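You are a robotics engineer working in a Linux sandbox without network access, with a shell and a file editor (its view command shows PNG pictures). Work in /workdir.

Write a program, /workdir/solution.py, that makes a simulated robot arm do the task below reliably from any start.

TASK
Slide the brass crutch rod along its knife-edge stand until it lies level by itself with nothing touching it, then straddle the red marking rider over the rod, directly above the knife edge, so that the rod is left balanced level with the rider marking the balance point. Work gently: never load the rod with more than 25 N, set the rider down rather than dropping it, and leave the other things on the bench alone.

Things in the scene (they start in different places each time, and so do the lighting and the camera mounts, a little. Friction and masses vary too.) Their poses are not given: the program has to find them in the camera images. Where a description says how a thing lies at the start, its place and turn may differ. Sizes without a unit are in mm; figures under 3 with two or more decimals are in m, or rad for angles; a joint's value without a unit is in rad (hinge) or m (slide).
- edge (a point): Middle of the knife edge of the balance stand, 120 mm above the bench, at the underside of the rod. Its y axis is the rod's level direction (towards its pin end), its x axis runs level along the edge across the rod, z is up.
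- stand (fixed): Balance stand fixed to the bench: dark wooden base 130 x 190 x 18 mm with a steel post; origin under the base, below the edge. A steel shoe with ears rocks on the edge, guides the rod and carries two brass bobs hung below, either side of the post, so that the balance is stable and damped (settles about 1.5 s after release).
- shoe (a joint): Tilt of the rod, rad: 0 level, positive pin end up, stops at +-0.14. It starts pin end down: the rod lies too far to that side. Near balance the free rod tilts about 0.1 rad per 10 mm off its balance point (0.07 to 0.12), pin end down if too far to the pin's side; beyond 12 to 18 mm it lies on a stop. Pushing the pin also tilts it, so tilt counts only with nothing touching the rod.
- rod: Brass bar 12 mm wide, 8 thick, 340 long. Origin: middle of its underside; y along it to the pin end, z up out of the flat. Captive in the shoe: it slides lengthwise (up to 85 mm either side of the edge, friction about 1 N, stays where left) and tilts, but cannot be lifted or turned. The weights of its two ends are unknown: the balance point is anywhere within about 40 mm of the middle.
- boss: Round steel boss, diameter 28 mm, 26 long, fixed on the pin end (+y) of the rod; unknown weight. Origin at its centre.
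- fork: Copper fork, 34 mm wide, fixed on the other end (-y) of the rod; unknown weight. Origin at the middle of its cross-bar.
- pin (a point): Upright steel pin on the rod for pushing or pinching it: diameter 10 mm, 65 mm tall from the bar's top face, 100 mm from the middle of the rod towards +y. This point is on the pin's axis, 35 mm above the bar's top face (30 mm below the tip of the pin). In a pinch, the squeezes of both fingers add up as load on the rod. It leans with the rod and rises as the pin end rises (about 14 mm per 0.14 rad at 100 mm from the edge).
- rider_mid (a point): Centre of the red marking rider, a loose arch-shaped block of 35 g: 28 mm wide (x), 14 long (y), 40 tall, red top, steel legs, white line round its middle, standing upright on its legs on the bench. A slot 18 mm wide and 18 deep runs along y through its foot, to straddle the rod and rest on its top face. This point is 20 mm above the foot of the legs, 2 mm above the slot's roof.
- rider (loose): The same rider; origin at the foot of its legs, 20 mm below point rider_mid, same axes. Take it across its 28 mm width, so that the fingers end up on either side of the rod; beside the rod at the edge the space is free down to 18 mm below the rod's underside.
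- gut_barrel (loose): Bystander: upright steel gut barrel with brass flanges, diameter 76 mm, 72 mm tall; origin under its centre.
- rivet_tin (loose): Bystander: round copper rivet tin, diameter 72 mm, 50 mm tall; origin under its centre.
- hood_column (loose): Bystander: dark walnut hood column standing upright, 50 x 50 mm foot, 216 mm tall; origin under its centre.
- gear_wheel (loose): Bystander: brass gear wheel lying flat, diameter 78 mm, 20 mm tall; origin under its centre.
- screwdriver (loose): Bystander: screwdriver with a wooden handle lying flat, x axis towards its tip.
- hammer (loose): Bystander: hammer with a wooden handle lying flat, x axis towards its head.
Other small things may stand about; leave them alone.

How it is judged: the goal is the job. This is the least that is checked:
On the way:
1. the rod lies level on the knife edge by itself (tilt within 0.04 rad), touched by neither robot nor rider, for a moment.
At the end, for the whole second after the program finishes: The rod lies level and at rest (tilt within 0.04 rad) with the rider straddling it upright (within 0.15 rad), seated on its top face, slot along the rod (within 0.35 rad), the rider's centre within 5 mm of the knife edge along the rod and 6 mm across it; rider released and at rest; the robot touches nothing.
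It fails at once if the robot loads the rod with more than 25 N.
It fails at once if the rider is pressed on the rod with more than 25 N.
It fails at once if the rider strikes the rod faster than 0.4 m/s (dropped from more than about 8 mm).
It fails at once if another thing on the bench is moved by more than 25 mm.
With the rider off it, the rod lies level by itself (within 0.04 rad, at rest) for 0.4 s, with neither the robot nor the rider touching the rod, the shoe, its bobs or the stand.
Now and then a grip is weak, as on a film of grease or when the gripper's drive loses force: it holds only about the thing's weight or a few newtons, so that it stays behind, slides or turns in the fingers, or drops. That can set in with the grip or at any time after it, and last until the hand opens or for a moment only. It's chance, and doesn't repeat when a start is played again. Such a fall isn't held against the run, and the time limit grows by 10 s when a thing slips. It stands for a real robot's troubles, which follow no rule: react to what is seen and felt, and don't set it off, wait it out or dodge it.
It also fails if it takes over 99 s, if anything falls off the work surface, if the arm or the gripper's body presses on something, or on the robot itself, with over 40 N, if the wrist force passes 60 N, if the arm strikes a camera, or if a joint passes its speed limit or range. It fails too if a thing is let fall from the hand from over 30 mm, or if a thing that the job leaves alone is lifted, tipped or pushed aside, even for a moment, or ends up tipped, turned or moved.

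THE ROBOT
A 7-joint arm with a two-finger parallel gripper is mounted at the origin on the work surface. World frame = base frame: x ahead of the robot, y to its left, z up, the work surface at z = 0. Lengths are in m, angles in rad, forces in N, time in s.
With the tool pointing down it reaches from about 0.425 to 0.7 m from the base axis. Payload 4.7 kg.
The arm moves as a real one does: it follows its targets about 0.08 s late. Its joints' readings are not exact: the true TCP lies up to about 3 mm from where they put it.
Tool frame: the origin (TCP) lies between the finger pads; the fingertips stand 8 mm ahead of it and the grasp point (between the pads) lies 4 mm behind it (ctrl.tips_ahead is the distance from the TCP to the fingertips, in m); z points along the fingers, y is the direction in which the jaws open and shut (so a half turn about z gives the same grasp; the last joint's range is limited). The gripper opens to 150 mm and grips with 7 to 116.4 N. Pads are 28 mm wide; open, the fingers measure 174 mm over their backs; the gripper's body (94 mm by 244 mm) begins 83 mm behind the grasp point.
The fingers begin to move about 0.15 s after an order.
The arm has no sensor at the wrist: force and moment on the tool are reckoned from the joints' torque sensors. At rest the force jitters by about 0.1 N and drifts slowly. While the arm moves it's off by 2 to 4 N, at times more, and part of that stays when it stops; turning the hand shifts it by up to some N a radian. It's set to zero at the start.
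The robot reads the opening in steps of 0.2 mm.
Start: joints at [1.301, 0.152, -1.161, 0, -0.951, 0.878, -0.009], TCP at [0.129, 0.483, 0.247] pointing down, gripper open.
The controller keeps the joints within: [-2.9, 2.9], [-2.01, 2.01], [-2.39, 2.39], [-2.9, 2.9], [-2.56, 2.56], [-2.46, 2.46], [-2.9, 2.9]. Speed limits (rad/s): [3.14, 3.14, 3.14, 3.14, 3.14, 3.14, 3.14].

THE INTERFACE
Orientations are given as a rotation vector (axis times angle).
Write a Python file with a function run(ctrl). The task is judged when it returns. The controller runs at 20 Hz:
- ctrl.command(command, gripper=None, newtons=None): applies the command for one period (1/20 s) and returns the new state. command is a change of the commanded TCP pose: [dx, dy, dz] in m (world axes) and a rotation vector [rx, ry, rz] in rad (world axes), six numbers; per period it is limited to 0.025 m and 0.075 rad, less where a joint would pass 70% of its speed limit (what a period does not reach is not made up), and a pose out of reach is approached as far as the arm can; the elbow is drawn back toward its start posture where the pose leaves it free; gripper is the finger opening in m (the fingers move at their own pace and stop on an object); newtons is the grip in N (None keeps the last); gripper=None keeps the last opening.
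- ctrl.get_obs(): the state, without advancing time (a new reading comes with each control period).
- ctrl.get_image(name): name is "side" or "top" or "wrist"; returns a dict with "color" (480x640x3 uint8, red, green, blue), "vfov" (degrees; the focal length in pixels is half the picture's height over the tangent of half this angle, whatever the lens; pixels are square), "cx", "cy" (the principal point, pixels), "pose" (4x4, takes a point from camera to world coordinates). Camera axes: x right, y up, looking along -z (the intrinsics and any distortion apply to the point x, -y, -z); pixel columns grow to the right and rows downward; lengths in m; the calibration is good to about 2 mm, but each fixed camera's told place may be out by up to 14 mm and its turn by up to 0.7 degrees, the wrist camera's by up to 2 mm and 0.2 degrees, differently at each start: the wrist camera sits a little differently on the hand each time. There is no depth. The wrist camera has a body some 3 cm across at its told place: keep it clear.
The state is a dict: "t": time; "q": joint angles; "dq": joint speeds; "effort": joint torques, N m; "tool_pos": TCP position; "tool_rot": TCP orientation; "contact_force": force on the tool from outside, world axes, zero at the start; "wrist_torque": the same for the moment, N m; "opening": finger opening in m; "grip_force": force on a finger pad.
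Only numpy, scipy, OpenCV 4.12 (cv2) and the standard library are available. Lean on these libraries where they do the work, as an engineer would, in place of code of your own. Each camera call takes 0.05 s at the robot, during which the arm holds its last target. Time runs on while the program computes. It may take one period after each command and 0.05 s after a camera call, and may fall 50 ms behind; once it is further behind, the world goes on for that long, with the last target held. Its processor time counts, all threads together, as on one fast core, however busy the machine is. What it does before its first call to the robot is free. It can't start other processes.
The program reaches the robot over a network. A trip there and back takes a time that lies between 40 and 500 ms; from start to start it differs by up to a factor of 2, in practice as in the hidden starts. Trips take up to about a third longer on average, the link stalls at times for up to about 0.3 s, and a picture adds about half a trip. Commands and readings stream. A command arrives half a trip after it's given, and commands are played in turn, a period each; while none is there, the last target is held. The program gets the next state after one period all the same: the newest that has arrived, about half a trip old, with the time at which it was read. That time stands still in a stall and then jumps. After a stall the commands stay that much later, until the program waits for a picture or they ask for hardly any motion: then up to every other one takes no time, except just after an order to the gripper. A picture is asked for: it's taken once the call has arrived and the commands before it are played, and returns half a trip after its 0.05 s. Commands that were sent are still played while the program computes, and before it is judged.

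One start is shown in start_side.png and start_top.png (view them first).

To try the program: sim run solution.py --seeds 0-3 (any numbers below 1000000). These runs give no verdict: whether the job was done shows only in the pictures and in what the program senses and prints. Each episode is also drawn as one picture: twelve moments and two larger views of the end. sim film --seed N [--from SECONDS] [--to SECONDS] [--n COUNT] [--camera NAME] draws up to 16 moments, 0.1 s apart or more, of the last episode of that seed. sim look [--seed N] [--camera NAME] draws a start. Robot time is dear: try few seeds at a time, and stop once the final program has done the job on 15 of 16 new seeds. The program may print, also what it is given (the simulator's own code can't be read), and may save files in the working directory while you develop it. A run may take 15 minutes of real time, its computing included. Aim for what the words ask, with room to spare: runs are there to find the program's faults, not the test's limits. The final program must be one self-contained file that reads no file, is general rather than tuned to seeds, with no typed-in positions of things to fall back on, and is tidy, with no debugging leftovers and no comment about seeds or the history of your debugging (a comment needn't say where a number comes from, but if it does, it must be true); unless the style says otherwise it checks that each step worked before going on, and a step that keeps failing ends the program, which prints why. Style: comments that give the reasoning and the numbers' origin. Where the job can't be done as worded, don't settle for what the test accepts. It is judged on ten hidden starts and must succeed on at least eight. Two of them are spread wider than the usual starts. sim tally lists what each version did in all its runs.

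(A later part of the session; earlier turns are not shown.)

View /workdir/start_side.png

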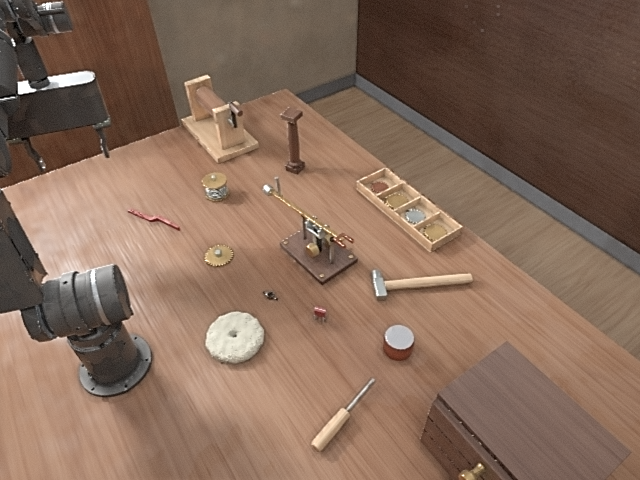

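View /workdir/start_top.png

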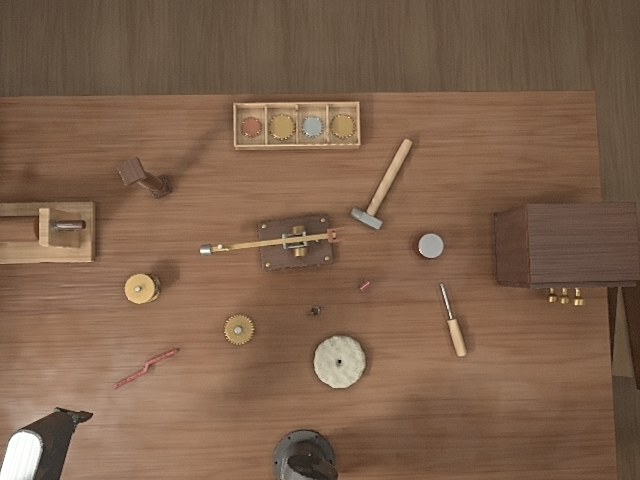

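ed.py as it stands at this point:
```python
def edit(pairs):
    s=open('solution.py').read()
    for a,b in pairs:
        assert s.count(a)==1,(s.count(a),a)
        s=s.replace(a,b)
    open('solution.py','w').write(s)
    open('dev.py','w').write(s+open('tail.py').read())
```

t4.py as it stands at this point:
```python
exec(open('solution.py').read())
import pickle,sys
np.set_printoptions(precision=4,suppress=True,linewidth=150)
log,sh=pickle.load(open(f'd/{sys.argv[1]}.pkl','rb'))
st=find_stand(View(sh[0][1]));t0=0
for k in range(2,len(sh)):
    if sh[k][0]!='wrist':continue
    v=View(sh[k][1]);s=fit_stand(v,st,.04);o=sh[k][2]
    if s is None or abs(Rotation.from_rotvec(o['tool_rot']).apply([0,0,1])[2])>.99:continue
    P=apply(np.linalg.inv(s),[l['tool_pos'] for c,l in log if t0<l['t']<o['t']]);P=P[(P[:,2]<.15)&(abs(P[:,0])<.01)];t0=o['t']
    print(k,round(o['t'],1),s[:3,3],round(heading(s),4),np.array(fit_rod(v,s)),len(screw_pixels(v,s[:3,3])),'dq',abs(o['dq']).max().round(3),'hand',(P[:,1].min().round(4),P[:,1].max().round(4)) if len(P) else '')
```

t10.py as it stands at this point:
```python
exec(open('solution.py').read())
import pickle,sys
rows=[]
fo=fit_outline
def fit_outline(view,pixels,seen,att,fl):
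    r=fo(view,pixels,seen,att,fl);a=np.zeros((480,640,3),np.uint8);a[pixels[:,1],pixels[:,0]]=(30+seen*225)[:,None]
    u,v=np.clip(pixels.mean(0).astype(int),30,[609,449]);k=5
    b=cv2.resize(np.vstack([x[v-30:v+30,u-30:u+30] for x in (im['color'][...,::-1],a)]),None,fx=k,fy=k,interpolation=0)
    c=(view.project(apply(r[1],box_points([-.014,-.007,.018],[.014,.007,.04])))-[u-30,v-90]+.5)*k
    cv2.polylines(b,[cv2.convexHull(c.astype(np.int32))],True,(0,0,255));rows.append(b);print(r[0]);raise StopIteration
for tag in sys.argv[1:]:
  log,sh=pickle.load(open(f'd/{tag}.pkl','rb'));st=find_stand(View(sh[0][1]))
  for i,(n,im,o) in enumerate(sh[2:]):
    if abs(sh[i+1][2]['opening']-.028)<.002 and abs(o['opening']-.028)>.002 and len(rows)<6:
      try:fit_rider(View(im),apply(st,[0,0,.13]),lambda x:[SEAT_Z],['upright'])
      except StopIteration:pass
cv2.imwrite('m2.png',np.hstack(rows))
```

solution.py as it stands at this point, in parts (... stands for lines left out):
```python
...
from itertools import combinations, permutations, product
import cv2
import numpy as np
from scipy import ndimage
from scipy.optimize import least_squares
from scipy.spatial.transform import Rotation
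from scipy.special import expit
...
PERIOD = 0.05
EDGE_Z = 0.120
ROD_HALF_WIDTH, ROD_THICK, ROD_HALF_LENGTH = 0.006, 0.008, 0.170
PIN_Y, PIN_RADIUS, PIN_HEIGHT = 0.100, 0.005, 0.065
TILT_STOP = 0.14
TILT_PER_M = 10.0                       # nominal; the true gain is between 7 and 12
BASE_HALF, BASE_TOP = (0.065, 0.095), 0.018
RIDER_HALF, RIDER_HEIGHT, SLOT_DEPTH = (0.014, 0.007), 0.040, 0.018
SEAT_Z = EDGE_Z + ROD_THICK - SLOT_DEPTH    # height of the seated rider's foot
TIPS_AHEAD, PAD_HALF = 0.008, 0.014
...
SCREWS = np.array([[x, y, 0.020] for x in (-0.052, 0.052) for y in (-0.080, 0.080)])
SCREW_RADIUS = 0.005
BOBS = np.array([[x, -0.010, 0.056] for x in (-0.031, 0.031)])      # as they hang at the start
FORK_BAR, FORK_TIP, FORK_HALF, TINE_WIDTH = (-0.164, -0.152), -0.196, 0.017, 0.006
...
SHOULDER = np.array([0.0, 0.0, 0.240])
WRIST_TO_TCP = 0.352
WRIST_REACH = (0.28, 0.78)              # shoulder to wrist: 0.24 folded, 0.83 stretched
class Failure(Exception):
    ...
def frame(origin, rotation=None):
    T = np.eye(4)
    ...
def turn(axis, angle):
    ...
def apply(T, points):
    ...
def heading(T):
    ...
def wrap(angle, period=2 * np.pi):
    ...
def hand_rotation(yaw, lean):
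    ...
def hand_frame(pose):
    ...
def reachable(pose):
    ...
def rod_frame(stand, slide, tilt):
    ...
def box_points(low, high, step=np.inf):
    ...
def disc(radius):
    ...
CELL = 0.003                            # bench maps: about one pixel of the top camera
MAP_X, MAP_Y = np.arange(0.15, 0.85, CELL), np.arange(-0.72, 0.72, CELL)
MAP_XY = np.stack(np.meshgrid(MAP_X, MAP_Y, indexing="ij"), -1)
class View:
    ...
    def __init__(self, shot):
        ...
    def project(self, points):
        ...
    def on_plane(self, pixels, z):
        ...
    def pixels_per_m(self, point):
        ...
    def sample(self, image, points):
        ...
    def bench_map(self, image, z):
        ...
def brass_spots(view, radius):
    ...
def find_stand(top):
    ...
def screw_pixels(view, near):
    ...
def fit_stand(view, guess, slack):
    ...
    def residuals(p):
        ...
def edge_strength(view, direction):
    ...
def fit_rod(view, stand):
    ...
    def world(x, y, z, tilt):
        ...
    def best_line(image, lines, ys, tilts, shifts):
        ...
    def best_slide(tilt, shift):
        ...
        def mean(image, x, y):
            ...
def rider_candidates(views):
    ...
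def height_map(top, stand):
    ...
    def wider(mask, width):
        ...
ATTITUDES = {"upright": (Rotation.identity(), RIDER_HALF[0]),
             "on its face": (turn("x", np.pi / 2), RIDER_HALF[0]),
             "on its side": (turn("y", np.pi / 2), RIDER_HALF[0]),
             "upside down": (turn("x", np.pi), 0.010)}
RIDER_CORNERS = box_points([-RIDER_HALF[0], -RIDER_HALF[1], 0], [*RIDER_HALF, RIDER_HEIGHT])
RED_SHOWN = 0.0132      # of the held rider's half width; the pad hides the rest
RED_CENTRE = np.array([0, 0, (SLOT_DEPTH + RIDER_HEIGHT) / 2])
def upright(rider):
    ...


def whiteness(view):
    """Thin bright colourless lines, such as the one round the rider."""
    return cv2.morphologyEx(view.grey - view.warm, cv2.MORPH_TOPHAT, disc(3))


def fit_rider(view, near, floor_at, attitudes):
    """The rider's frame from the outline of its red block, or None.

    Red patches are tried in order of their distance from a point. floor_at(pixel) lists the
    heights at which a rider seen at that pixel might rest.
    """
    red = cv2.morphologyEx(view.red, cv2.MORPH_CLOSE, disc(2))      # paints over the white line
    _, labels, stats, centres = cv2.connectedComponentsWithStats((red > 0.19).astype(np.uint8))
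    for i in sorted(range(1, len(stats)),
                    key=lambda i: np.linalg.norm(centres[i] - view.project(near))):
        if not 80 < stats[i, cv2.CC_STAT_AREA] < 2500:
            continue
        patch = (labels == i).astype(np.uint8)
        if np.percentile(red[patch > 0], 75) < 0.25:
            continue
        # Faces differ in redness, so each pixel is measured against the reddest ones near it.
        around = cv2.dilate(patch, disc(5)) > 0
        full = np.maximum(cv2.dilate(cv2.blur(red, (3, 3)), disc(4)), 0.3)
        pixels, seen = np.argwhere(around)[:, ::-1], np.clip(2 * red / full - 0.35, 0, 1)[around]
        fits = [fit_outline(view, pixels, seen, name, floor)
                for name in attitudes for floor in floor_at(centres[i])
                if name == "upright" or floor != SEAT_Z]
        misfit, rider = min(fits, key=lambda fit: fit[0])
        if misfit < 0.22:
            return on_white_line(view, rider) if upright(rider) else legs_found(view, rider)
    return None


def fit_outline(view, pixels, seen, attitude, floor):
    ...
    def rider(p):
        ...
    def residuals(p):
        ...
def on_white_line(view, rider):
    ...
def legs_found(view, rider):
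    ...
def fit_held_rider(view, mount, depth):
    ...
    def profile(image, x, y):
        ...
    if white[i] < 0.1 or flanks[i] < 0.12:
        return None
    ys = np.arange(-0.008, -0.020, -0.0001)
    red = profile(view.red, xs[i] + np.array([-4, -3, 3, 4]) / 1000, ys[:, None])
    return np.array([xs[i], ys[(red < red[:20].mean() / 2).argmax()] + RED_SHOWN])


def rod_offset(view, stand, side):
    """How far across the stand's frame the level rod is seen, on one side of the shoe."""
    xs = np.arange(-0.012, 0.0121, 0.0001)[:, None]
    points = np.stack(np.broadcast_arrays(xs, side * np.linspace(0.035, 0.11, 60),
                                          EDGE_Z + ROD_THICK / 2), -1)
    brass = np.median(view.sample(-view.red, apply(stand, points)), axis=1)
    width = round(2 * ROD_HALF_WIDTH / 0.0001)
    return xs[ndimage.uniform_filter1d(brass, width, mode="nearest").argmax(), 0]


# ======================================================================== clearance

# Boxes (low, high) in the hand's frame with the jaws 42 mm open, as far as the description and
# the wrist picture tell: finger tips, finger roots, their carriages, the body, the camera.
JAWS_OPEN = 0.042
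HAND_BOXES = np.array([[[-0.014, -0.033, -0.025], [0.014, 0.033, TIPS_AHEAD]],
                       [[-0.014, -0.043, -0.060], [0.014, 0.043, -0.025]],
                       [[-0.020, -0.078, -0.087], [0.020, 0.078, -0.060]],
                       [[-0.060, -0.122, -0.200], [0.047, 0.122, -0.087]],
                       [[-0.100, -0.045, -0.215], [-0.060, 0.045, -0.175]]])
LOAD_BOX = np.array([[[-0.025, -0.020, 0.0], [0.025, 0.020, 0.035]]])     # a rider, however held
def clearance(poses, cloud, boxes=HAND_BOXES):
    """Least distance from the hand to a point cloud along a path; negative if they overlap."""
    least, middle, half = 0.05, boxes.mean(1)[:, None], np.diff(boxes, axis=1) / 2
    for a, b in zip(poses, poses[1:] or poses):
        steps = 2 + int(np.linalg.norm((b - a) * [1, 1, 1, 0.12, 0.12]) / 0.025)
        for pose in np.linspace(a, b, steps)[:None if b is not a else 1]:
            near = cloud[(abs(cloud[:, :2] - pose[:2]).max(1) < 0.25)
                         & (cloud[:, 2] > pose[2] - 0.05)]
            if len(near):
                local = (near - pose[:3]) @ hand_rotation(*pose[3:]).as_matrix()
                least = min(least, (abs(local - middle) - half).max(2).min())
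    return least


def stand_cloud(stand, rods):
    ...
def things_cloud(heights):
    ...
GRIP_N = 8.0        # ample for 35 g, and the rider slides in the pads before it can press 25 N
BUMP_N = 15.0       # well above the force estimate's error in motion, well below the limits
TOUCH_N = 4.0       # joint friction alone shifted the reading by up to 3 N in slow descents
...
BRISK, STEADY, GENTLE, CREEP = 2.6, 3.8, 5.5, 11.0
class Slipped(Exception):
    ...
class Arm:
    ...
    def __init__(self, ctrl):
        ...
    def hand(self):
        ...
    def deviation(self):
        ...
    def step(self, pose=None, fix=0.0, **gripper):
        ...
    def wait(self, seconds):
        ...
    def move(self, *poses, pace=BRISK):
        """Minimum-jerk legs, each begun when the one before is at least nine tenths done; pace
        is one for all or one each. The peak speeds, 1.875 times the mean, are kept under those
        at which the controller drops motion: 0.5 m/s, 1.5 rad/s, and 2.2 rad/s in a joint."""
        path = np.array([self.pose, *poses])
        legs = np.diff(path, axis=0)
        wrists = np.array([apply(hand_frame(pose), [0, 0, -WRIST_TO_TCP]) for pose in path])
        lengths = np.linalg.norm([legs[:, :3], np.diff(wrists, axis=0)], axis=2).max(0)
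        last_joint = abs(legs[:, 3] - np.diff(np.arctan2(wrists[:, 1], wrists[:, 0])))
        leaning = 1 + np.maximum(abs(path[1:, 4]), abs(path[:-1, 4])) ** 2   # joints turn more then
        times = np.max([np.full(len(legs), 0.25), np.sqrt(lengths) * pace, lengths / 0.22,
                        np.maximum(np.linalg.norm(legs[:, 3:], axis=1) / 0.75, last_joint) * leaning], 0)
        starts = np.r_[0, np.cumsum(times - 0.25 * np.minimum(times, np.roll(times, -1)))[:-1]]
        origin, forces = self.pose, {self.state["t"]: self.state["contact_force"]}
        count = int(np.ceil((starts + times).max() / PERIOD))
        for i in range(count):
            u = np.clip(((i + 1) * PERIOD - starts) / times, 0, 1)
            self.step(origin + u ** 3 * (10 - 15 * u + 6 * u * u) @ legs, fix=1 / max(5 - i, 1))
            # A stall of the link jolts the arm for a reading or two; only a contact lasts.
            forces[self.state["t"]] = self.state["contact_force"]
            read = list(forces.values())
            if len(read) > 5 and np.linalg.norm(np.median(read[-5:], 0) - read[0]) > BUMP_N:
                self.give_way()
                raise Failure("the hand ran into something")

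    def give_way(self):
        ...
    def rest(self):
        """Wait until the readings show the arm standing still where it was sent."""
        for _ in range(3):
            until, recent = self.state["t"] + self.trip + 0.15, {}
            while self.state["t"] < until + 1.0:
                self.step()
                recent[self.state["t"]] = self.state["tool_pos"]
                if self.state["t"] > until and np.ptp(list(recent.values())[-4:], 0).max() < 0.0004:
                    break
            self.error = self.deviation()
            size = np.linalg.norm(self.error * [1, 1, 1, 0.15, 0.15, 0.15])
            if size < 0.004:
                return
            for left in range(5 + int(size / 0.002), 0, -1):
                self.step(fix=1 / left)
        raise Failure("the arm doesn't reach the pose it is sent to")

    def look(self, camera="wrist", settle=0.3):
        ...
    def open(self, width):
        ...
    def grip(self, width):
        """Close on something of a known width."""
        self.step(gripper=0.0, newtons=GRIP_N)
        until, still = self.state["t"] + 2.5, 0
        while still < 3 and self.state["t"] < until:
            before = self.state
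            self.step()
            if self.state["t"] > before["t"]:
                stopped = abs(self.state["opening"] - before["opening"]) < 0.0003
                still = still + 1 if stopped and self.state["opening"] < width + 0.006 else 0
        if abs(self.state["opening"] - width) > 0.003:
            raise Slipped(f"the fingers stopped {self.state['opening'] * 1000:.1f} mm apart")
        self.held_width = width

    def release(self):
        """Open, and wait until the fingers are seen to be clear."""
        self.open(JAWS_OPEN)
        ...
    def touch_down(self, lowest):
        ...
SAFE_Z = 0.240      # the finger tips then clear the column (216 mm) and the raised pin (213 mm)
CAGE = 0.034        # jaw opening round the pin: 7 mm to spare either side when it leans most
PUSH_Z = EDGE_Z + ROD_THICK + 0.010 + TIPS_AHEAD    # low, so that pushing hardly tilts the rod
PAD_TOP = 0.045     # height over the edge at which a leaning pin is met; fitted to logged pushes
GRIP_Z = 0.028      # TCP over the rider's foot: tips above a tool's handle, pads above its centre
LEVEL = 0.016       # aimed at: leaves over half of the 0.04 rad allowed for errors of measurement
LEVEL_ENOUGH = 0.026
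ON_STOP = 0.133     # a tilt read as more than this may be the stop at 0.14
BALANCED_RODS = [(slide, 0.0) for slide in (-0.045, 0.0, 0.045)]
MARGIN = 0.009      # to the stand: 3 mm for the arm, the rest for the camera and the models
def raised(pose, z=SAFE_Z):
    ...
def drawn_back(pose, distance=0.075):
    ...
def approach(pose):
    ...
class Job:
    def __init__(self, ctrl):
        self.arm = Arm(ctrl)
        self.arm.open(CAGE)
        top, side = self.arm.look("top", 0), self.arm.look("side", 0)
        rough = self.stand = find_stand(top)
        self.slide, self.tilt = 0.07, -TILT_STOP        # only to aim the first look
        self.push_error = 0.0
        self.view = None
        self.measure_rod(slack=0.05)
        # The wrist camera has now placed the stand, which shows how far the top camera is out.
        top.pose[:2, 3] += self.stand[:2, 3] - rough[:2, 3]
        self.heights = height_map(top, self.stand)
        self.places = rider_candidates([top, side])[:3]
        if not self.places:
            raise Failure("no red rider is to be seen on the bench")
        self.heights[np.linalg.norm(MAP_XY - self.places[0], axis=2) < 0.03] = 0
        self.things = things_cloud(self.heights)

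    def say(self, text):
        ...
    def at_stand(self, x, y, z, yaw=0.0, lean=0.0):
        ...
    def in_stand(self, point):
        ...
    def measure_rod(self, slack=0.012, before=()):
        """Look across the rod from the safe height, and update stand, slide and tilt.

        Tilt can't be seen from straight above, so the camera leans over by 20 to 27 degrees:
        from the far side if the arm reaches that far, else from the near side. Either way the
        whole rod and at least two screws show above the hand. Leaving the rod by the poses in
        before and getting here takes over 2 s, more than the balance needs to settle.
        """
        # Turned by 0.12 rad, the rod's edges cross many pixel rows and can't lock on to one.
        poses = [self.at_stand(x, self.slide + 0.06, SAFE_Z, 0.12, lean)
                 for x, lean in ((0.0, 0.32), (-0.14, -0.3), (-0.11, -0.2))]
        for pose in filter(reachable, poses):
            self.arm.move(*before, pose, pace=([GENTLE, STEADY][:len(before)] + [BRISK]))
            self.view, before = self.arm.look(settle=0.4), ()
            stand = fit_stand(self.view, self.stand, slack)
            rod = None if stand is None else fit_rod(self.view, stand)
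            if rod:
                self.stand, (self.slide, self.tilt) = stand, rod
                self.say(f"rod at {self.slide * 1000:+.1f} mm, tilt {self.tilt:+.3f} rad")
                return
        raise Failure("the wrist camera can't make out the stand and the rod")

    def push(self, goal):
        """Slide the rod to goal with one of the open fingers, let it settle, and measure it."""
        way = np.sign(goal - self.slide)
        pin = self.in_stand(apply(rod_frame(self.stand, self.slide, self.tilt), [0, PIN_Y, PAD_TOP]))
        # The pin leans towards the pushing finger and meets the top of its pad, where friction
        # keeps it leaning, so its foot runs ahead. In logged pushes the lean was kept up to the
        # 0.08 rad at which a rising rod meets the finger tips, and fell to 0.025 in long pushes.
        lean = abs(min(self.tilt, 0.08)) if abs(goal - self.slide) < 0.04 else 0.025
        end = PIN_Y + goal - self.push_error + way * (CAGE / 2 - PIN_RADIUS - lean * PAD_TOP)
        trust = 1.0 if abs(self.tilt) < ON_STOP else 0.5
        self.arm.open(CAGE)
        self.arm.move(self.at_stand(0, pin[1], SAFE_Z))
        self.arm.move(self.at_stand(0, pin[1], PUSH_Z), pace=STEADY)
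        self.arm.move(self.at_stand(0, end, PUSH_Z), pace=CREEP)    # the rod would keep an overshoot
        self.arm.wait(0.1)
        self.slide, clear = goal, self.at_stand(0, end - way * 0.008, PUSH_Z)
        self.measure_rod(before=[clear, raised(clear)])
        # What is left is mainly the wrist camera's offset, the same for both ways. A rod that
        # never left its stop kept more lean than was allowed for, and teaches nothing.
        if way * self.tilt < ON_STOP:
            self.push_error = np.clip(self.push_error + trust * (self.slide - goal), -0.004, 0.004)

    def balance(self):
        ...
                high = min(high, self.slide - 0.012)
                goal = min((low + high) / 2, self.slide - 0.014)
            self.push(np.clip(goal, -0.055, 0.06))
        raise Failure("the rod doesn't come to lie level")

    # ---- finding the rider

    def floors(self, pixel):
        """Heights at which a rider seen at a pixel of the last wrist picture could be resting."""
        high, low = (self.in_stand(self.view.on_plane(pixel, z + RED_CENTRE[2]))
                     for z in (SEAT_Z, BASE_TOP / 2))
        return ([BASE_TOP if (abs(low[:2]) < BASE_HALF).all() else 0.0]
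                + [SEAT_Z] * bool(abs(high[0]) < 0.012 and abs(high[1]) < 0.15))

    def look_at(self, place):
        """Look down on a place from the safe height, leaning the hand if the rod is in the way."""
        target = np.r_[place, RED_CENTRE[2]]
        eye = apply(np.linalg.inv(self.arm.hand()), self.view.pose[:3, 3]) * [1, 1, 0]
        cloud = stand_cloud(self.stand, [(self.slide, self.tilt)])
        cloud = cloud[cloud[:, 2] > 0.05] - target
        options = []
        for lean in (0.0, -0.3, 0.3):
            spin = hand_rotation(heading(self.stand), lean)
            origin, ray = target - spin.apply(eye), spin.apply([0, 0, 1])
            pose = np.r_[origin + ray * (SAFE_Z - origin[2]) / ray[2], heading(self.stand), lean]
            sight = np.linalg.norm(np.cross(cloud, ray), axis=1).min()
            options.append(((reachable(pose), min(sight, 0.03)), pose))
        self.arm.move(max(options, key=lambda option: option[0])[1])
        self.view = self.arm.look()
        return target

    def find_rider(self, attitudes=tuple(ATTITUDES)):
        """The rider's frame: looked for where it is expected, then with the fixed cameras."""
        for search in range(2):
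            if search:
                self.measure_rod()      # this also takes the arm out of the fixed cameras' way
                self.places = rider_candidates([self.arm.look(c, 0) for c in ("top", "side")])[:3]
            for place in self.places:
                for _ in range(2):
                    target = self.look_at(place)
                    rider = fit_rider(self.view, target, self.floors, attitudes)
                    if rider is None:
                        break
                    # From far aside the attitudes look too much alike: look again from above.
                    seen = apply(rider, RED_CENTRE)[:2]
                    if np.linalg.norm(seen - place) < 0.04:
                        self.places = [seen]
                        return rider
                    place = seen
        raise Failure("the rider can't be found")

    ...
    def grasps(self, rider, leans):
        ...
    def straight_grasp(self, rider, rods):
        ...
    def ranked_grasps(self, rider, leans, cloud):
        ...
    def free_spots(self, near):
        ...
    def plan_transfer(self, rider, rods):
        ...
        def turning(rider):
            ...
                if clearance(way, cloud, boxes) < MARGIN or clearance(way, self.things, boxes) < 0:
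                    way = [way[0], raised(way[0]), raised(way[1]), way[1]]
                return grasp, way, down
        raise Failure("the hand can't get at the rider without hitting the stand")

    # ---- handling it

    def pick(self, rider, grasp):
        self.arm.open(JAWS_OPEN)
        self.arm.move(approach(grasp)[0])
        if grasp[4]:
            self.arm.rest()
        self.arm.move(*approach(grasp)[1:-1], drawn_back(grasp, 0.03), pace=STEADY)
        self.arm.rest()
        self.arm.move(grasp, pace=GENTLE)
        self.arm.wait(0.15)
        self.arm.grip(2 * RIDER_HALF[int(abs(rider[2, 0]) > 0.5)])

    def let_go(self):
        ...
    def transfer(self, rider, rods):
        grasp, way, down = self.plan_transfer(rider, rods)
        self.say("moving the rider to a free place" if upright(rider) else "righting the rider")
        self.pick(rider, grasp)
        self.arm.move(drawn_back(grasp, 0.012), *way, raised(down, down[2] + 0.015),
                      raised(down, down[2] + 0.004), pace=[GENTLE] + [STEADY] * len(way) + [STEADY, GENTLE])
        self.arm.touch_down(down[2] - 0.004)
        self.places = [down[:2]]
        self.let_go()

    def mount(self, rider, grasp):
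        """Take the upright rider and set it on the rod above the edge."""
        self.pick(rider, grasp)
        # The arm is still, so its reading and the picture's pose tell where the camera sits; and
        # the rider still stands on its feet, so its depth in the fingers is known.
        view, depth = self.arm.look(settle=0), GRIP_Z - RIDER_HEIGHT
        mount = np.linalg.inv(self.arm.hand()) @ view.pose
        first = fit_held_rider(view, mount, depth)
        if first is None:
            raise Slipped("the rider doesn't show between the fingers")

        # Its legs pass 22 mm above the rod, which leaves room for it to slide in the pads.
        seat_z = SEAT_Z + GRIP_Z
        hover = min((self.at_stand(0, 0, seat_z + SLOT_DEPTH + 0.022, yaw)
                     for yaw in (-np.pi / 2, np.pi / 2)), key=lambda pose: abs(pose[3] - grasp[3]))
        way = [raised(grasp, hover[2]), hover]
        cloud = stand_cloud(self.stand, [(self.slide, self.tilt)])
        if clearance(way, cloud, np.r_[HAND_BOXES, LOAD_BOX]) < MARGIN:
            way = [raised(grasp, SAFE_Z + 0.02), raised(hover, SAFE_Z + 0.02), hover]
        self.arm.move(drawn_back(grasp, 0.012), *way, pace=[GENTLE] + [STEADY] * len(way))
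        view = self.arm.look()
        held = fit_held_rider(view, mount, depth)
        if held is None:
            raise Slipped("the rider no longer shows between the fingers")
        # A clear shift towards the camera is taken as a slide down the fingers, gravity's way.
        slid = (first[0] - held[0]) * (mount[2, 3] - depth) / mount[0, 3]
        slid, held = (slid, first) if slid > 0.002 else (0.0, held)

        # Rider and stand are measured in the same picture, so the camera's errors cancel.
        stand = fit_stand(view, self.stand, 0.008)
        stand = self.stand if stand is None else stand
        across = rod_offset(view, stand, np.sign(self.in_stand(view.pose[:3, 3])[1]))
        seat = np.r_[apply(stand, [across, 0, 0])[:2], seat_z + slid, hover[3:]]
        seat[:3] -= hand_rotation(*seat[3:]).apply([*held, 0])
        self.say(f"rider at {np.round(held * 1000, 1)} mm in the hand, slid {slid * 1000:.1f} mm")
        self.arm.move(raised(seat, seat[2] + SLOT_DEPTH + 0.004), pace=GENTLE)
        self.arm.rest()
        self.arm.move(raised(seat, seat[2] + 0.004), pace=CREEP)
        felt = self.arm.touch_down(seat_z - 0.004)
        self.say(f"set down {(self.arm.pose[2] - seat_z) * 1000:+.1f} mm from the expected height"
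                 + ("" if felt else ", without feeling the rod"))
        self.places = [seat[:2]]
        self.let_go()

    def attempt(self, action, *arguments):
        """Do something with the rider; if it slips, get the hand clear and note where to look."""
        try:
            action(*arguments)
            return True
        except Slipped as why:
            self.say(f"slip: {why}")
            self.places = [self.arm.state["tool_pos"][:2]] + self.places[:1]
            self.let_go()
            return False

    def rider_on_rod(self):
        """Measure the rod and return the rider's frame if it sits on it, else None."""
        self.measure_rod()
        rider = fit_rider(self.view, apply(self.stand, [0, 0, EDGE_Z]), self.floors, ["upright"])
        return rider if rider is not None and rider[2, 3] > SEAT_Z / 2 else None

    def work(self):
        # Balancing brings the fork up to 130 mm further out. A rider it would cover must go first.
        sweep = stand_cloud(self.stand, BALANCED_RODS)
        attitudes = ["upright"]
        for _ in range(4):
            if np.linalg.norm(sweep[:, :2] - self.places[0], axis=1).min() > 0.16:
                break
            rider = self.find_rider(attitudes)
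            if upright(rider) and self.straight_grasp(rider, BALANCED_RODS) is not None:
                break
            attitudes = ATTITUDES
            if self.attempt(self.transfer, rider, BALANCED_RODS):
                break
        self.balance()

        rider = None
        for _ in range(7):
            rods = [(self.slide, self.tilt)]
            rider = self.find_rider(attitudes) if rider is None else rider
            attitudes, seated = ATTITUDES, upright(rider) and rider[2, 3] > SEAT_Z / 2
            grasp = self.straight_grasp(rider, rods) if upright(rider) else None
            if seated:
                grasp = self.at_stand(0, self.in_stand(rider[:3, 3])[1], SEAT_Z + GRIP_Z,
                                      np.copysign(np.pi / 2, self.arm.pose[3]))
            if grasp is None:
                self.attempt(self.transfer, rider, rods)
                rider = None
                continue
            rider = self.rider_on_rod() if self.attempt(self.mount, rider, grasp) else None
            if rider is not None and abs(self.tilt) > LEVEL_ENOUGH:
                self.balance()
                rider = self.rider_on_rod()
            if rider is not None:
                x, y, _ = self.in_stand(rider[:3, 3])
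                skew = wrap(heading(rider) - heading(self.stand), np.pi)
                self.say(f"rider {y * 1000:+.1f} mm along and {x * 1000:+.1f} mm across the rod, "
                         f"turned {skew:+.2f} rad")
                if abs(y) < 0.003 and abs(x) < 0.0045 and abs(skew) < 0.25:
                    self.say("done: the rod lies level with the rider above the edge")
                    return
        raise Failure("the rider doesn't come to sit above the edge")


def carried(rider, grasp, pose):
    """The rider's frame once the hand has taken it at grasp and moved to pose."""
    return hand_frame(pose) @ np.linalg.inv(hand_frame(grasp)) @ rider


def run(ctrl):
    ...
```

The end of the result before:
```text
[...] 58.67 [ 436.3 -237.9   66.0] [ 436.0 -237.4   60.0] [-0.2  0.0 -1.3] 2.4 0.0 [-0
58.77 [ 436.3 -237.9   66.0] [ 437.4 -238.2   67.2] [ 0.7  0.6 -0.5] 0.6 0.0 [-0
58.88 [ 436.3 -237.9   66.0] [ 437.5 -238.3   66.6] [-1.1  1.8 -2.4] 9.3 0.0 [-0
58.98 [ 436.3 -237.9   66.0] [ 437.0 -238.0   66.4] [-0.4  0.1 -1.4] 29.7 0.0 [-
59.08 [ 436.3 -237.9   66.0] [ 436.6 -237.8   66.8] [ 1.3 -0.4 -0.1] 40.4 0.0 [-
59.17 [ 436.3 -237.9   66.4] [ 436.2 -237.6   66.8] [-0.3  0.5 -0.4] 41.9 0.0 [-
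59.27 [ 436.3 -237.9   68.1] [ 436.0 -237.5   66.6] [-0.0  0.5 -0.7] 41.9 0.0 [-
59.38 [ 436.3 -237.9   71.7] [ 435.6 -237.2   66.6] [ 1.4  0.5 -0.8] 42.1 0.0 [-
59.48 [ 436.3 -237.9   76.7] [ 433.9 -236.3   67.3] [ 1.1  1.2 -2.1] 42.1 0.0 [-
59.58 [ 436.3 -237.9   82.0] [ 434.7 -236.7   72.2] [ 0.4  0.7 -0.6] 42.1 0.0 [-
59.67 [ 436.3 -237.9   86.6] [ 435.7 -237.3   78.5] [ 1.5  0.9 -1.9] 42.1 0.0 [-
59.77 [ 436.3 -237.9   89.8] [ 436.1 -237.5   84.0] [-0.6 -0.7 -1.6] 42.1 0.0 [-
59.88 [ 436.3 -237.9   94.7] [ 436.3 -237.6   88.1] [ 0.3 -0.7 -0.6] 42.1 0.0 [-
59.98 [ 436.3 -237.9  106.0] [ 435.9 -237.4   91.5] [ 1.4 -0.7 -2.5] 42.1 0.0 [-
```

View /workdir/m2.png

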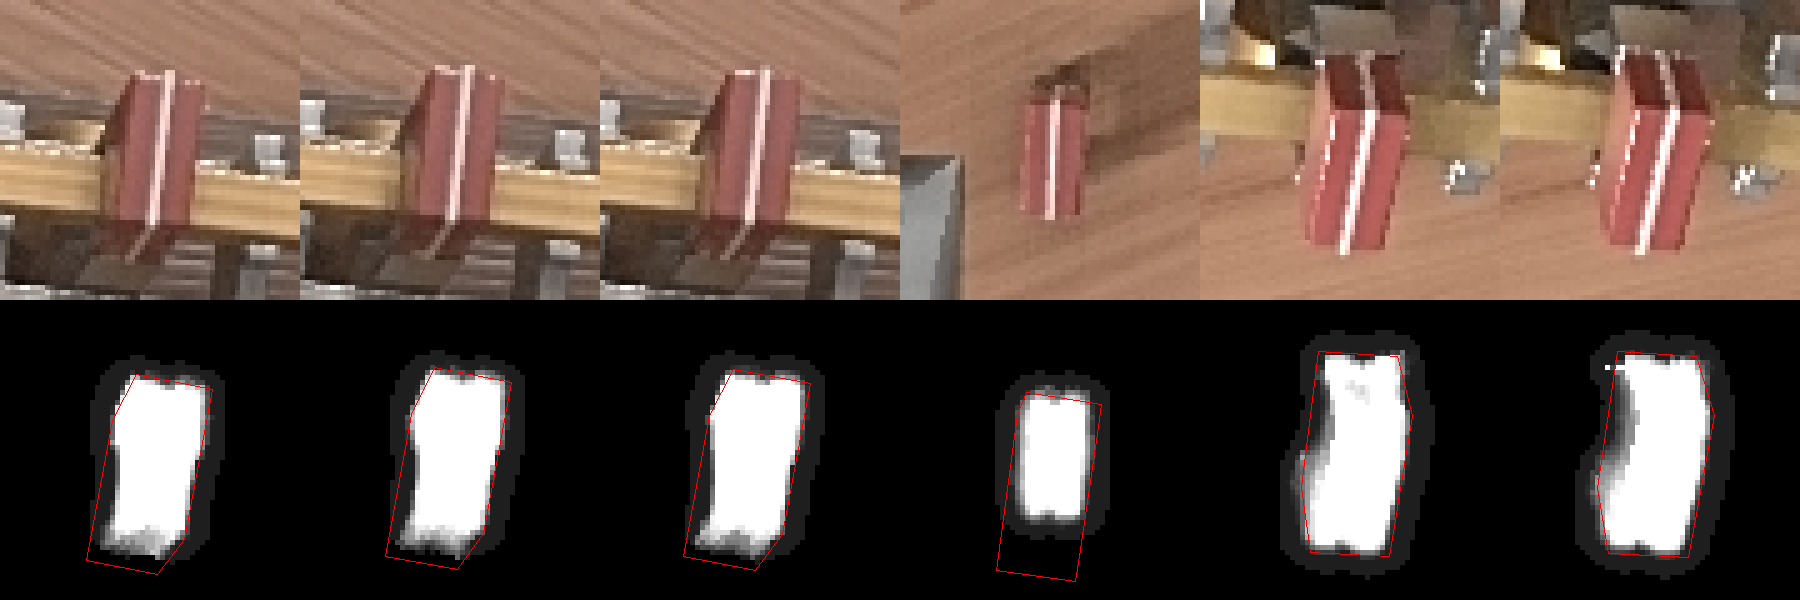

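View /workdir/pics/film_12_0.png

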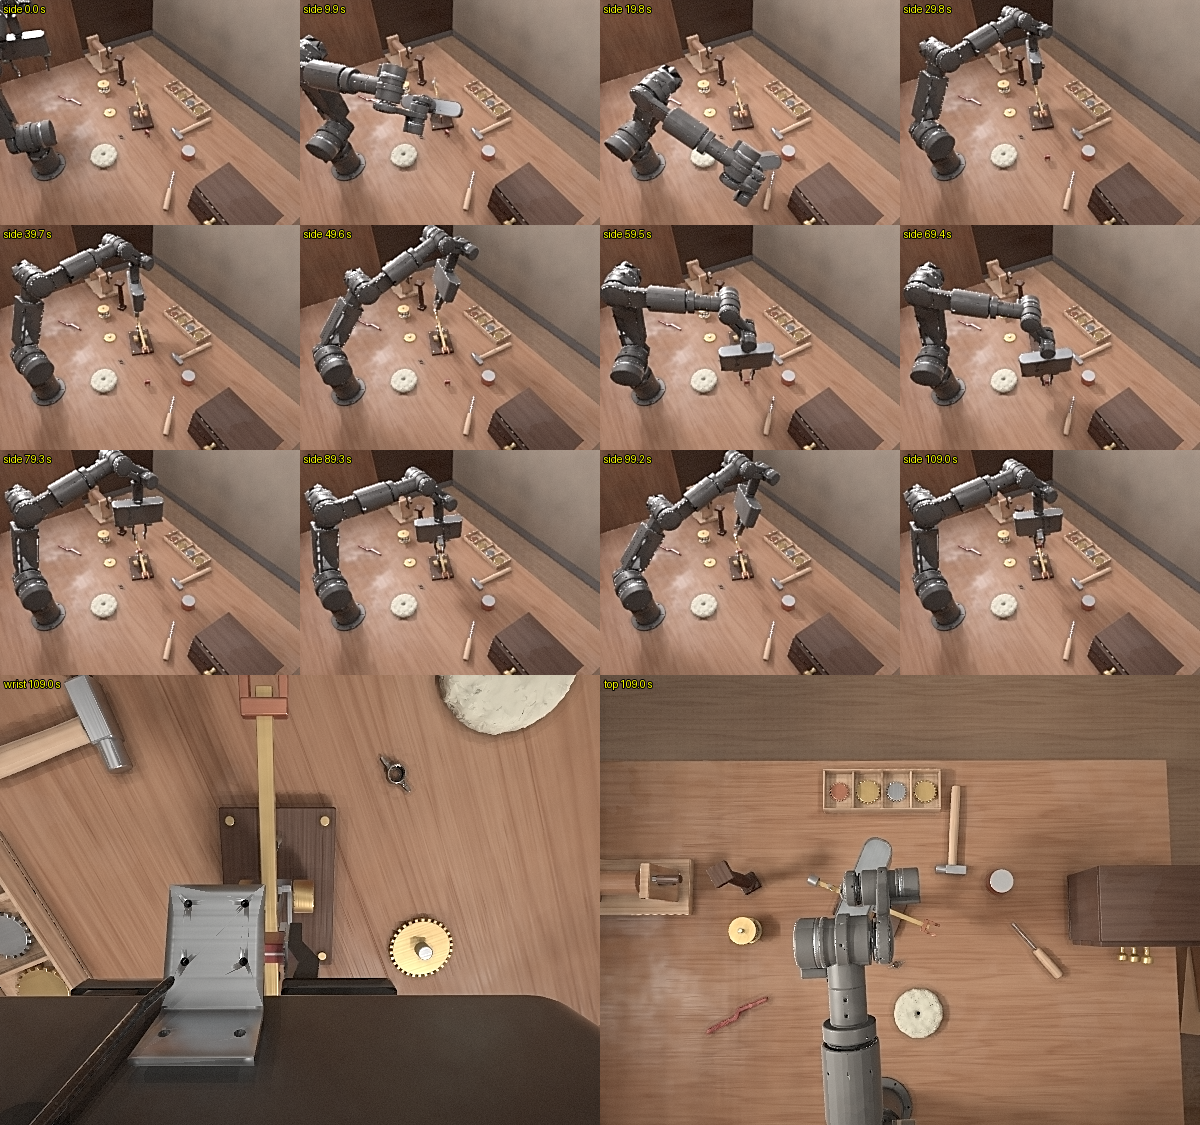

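```bash
cd /workdir; python3 - <<'E'
from ed import edit
s=open('solution.py').read()
a=s.index("    def floors(self");b=s.index("    def look_at")
c=s.index("    def attempt(self");d=s.index("def carried(")
edit([(s[a:b],""),
('''def fit_rider(view, near, floor_at, attitudes):
    """The rider's frame from the outline of its red block, or None.

    Red patches are tried in order of their distance from a point. floor_at(pixel) lists the
    heights at which a rider seen at that pixel might rest.
    """''','''def fit_rider(view, near, stand, attitudes):
    """The frame of the rider on the bench or the stand's base, from the outline of its red
    block; or None. Red patches are tried in order of their distance from a point."""'''),
('''        fits = [fit_outline(view, pixels, seen, name, floor)
                for name in attitudes for floor in floor_at(centres[i])
                if name == "upright" or floor != SEAT_Z]
        misfit, rider = min(fits, key=lambda fit: fit[0])
''','''        place = apply(np.linalg.inv(stand), view.on_plane(centres[i], 0.03))
        floor = BASE_TOP if (abs(place[:2]) < BASE_HALF).all() else 0.0
        misfit, rider = min((fit_outline(view, pixels, seen, name, floor) for name in attitudes),
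                            key=lambda fit: fit[0])
'''),
("if misfit < 0.22:","if misfit < 0.25:               # about 0.1 for a clean patch in the right attitude"),
("fit_rider(self.view, target, self.floors, attitudes)","fit_rider(self.view, target, self.stand, attitudes)"),
("def rod_offset(",'''def fit_seated_rider(view, stand):
    """The frame of a rider seated on the rod within 45 mm of the edge, or None.

    Its glossy sides mirror the brass, so only its top is used: the white line between red
    gives its place along the rod and its turn, the far end of the red its place across.
    """
    def on_top(image, x, y):
        points = np.stack(np.broadcast_arrays(x, y, SEAT_Z + RIDER_HEIGHT), -1)
        return view.sample(image, apply(stand, points)).mean(1)

    y, spin = (a.reshape(-1, 1) for a in np.meshgrid(np.arange(-0.045, 0.045, 0.0002),
                                                     np.arange(-0.4, 0.41, 0.04)))
    x = np.linspace(-0.009, 0.009, 15)
    white = on_top(cv2.GaussianBlur(whiteness(view), (0, 0), 1.0), x, y + spin * x)
    red = np.minimum(*(on_top(view.red, x, y + spin * x + side) for side in (-0.0035, 0.0035)))
    i = (white * np.clip(red, 0, 0.3)).argmax()
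    if white[i] < 0.1 or red[i] < 0.15:
        return None
    away = -np.sign(apply(np.linalg.inv(stand), view.pose[:3, 3])[0])
    x = away * np.arange(0, 0.03, 0.0001)[:, None]
    end = x[(on_top(view.red, x, y[i] + spin[i] * x + [-0.0035, 0.0035]) < red[i] / 2).argmax(), 0]
    across = end - away * RIDER_HALF[0]
    return stand @ frame([across, y[i, 0] + spin[i, 0] * across, SEAT_Z], turn("z", spin[i, 0]))


def rod_offset('''),
("leaning = 1 + np.maximum(abs(path[1:, 4]), abs(path[:-1, 4])) ** 2   # joints turn more then","leaning = 1 + (path[1:, 4] + path[:-1, 4]) ** 2 / 4     # the joints then turn further"),
("        self.arm.move(self.at_stand(0, pin[1], SAFE_Z))\n","        self.arm.move(self.at_stand(0, pin[1], SAFE_Z))\n        self.arm.rest()\n"),
("the body, the camera.","the body, the camera, the wrist."),
("[[-0.100, -0.045, -0.215], [-0.060, 0.045, -0.175]]])","[[-0.100, -0.045, -0.215], [-0.060, 0.045, -0.175]],\n                       [[-0.065, -0.080, -0.420], [0.065, 0.080, -0.200]]])"),
("max(1) < 0.25)","max(1) < 0.17 + 0.35 * abs(pose[4]))"),
('''        self.held_width = width
''','''        self.held_width = width

    def grip_is_firm(self):
        return self.state["grip_force"] > GRIP_N / 2
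'''),
('''        self.arm.grip(2 * RIDER_HALF[int(abs(rider[2, 0]) > 0.5)])
''','''        for _ in range(3):
            self.arm.grip(2 * RIDER_HALF[int(abs(rider[2, 0]) > 0.5)])
            view = self.arm.look(settle=0)
            if self.arm.grip_is_firm():
                return view
            self.say("the grip feels weak: taking hold again")
            self.arm.release()
        raise Failure("the gripper doesn't build up its force")
'''),
("    def pick(self, rider, grasp):\n",'    def pick(self, rider, grasp):\n        """Take hold of the rider where it rests; returns a picture of it in the fingers."""\n'),
('''        self.pick(rider, grasp)
        # The arm is still''','''        # The arm is still'''),
("view, depth = self.arm.look(settle=0), GRIP_Z - RIDER_HEIGHT","view, depth = self.pick(rider, grasp), GRIP_Z - RIDER_HEIGHT"),
(s[c:d],'''    def attempt(self, action, *arguments):
        """Do something with the rider; if it slips, get the hand clear and note where to look."""
        try:
            action(*arguments)
            return True
        except Slipped as why:
            self.say(f"slip: {why}")
            self.places = [self.arm.state["tool_pos"][:2]] + self.places[:1]
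            self.let_go()
            return False

    def clear_the_way(self):
        """Balancing brings the fork up to 130 mm further out. If the hand could then not come
        straight down on the rider, the rider is moved beforehand."""
        sweep = stand_cloud(self.stand, BALANCED_RODS)
        if np.linalg.norm(sweep[:, :2] - self.places[0], axis=1).min() > 0.16:
            return
        for _ in range(4):
            rider = self.find_rider()
            if upright(rider) and self.straight_grasp(rider, BALANCED_RODS) is not None:
                return
            if self.attempt(self.transfer, rider, BALANCED_RODS):
                return
        raise Failure("the rider can't be moved out from under the rod")

    def seated_rider(self):
        """If the rider was last near the edge: see that the rod is still level, and return the
        rider's frame if it sits on the rod. Otherwise None."""
        if np.linalg.norm(self.places[0] - self.stand[:2, 3]) > 0.05:
            return None
        self.measure_rod()
        if abs(self.tilt) > LEVEL_ENOUGH:
            self.balance()
        return fit_seated_rider(self.view, self.stand)

    def work(self):
        self.clear_the_way()
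        self.balance()
        for _ in range(7):
            rider, rods = self.seated_rider(), [(self.slide, self.tilt)]
            if rider is not None:
                x, y, _ = self.in_stand(rider[:3, 3])
                skew = wrap(heading(rider) - heading(self.stand))
                self.say(f"rider {y * 1000:+.1f} mm along and {x * 1000:+.1f} mm across the rod, "
                         f"turned {skew:+.2f} rad")
                # Allowed are 5 mm, 6 mm and 0.35 rad; the rest is left for errors of measurement.
                if abs(y) < 0.0032 and abs(x) < 0.0045 and abs(skew) < 0.25:
                    self.say("done: the rod lies level with the rider above the edge")
                    return
                grasp = min(self.grasps(rider, [0.0]), key=lambda pose: abs(pose[3]), default=None)
            else:
                rider = self.find_rider()
                grasp = self.straight_grasp(rider, rods) if upright(rider) else None
            if grasp is None:
                self.attempt(self.transfer, rider, rods)
            else:
                self.attempt(self.mount, rider, grasp)
        raise Failure("the rider doesn't come to sit above the edge")


'''),
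("    def find_rider(self, attitudes=tuple(ATTITUDES)):\n        \"\"\"The rider's frame: looked for where it is expected, then with the fixed cameras.\"\"\"\n",
 "    def find_rider(self):\n        \"\"\"The rider's frame: looked for where it is expected, then with the fixed cameras.\"\"\"\n        attitudes = list(ATTITUDES) if self.handled else [\"upright\"]\n"),
("        self.view = None\n","        self.view, self.handled = None, False\n"),
("        self.arm.open(JAWS_OPEN)\n        self.arm.move(approach","        self.handled = True\n        self.arm.open(JAWS_OPEN)\n        self.arm.move(approach"),
])
E
cat > t10.py <<'E'
exec(open('solution.py').read())
import pickle,sys
for tag in sys.argv[1:]:
  log,sh=pickle.load(open(f'd/{tag}.pkl','rb'));st=find_stand(View(sh[0][1]))
  for i,(n,im,o) in enumerate(sh[2:]):
    if abs(Rotation.from_rotvec(o['tool_rot']).apply([0,0,1])[2])>.99:continue
    v=View(im);s=fit_stand(v,st,.04)
    if s is None:continue
    r=fit_seated_rider(v,s)
    print(tag,round(o['t'],1),None if r is None else ((np.linalg.inv(s)@r)[:2,3].round(4),round(heading(r)-heading(s),2)))
E
python3 t10.py 6425 3826 6967 8821; python3 t4.py 6425 | sed 's/np.float64//g'; python3 t4.py 3826 | sed 's/np.float64//g'; python3 t4.py 6967 | sed 's/np.float64//g'
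```

```text
6425 3.3 None
6425 12.3 None
6425 20.4 None
6425 28.1 None
6425 29.1 None
6425 30.0 None
6425 30.9 None
6425 52.8 (array([-0.002 ,  0.0006]), np.float64(-0.0))
6425 69.7 (array([-0.0013,  0.001 ]), np.float64(-0.0))
6425 86.7 (array([-0.0015,  0.0004]), np.float64(-0.0))
3826 3.4 None
3826 5.9 None
3826 35.3 None
3826 41.8 None
3826 48.3 None
3826 49.2 None
3826 81.8 (array([0.0019, 0.0004]), np.float64(-0.0))
3826 99.8 (array([ 0.003, -0.001]), np.float64(-0.0))
6967 4.2 None
6967 12.3 None
6967 19.1 None
6967 25.7 None
6967 26.7 None
6967 47.6 (array([ 0.0009, -0.    ]), np.float64(-0.0))
8821 4.1 None
8821 28.1 None
8821 36.4 None
8821 44.5 None
8821 52.2 None
8821 60.0 None
8821 67.6 None
8821 75.3 None
8821 82.7 None
8821 83.6 None
8821 104.0 (array([0.002 , 0.0016]), np.float64(-0.0))
2 3.3 [ 0.6475  0.0693 -0.001 ] 0.3653 [ 0.0612 -0.138 ] 2 dq 0.02 hand 
3 12.3 [ 0.6472  0.0698 -0.0005] 0.3646 [0.0015 0.142 ] 3 dq 0.003 hand ((0.0866), (0.1634))
4 20.4 [ 0.6472  0.0697 -0.0008] 0.364 [ 0.03  -0.137] 3 dq 0.005 hand ((0.0951), (0.1359))
5 28.1 [ 0.6472  0.0699 -0.0005] 0.3662 [0.0156 0.005 ] 2 dq 0.006 hand ((0.1086), (0.1358))
6 29.1 [ 0.6472  0.0697 -0.0004] 0.3632 [ 0.0165 -0.005 ] 2 dq 0.002 hand 
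7 30.0 [ 0.6472  0.07   -0.0006] 0.3664 [0.0153 0.005 ] 2 dq 0.005 hand 
8 30.9 [ 0.6473  0.0698 -0.0004] 0.3643 [ 0.0162 -0.001 ] 3 dq 0.006 hand 
12 52.8 [ 0.6471  0.0698 -0.0003] 0.3644 [ 0.0162 -0.002 ] 2 dq 0.005 hand ((0.0003), (0.0012))
16 69.7 [ 0.6471  0.0697 -0.0005] 0.3641 [ 0.0165 -0.001 ] 2 dq 0.006 hand ((0.0005), (0.0018))
20 86.7 [ 0.6471  0.0698 -0.0005] 0.3643 [0.0162 0.    ] 2 dq 0.006 hand ((0.0007), (0.0016))
2 3.4 [0.5614 0.0322 0.0004] -0.381 [ 0.0747 -0.144 ] 3 dq 0.003 hand 
3 5.9 [0.5618 0.0339 0.0023] -0.3798 [ 0.0732 -0.153 ] 2 dq 0.005 hand 
4 35.3 [0.5622 0.0333 0.0014] -0.3806 [-0.0039  0.031 ] 2 dq 0.029 hand ((-0.1603), (0.1771))
5 41.8 [0.5622 0.0331 0.0012] -0.3802 [ 0.0012 -0.021 ] 2 dq 0.037 hand ((0.0949), (0.1121))
6 48.3 [0.5623 0.0332 0.0015] -0.3809 [ 0.0009 -0.016 ] 2 dq 0.031 hand ((0.0885), (0.1028))
7 49.2 [0.5623 0.0332 0.0012] -0.3811 [ 0.0006 -0.014 ] 2 dq 0.008 hand 
13 81.8 [0.5622 0.0332 0.0014] -0.3796 [ 0.0009 -0.018 ] 2 dq 0.023 hand ((-0.0001), (0.001))
17 99.8 [0.5623 0.0332 0.0014] -0.3808 [ 0.0009 -0.015 ] 2 dq 0.02 hand ((-0.0017), (0.0005))
2 4.2 [0.5724 0.0116 0.0006] 0.0693 [ 0.0549 -0.138 ] 2 dq 0.035 hand 
3 12.3 [0.5724 0.0118 0.0008] 0.0702 [0.0006 0.091 ] 3 dq 0.027 hand ((0.0889), (0.1589))
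4 19.1 [0.5724 0.0118 0.0006] 0.0696 [0.006 0.037] 3 dq 0.028 hand ((0.0931), (0.115))
5 25.7 [0.5724 0.0118 0.0008] 0.0704 [ 0.0108 -0.003 ] 3 dq 0.03 hand ((0.1014), (0.1206))
6 26.7 [0.5725 0.0118 0.0009] 0.0701 [ 0.0108 -0.003 ] 3 dq 0.004 hand 
10 47.6 [0.5724 0.0118 0.0007] 0.0702 [ 0.0108 -0.004 ] 3 dq 0.015 hand ((-0.0002), (-0.0001))
```

```bash
cd /workdir; python3 - <<'E'
from ed import edit
edit([('''            rod = None if stand is None else fit_rod(self.view, stand)
            if rod:
''','''            if stand is None:
                continue
            # An error in the stand's turn reads as twice as much tilt, so all looks are pooled.
            self.stand_yaws.append(wrap(heading(stand) - heading(self.stand)) + heading(self.stand))
            stand = frame(stand[:3, 3], turn("z", np.median(self.stand_yaws)))
            rod = fit_rod(self.view, stand)
            if rod:
'''),("        self.push_error = 0.0\n","        self.push_error, self.stand_yaws = 0.0, []\n")])
E
cat > t11.py <<'E'
exec(open('solution.py').read())
import pickle,sys
R=[]
for tag,ks in (('6425',[13,17]),('3826',[14,18])):
  log,sh=pickle.load(open(f'd/{tag}.pkl','rb'));st=find_stand(View(sh[0][1]))
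  for k in ks:
    v=View(sh[k][1]);s=fit_stand(v,st,.04);r=fit_seated_rider(v,s);y=(np.linalg.inv(s)@r)[1,3]
    xs=np.arange(-.025,.025,.0001)[:,None]
    p=v.sample(v.red,apply(s,np.stack(np.broadcast_arrays(xs,y+np.array([-.0035,.0035]),.15),-1))).mean(1);m=xs[p>np.median(p[180:320])/2,0]
    print(tag,k,apply(np.linalg.inv(s),v.pose[:3,3]).round(3),m.min().round(4),m.max().round(4),rod_offset(v,s,1),rod_offset(v,s,-1))
    u,w=v.project(apply(s,[0,0,.14])).astype(int);R.append(cv2.resize(sh[k][1]['color'][w-35:w+35,u-45:u+45,::-1],None,fx=5,fy=5,interpolation=0))
cv2.imwrite('m.png',np.hstack(R))
E
python3 t11.py
```

View /workdir/m.png

```text
6425 13 [0.    0.    0.435] -0.0137 0.0132 -7.28583859910259e-17 -7.28583859910259e-17
6425 17 [0.002 0.004 0.435] -0.0138 0.0135 -7.28583859910259e-17 0.00019999999999992593
3826 14 [-0.001  0.003  0.437] -0.0128 0.0139 0.0010999999999999205 0.0007999999999999223
3826 18 [ 0.002 -0.005  0.437] -0.0117 0.0149 0.000999999999999921 0.001499999999999918
```

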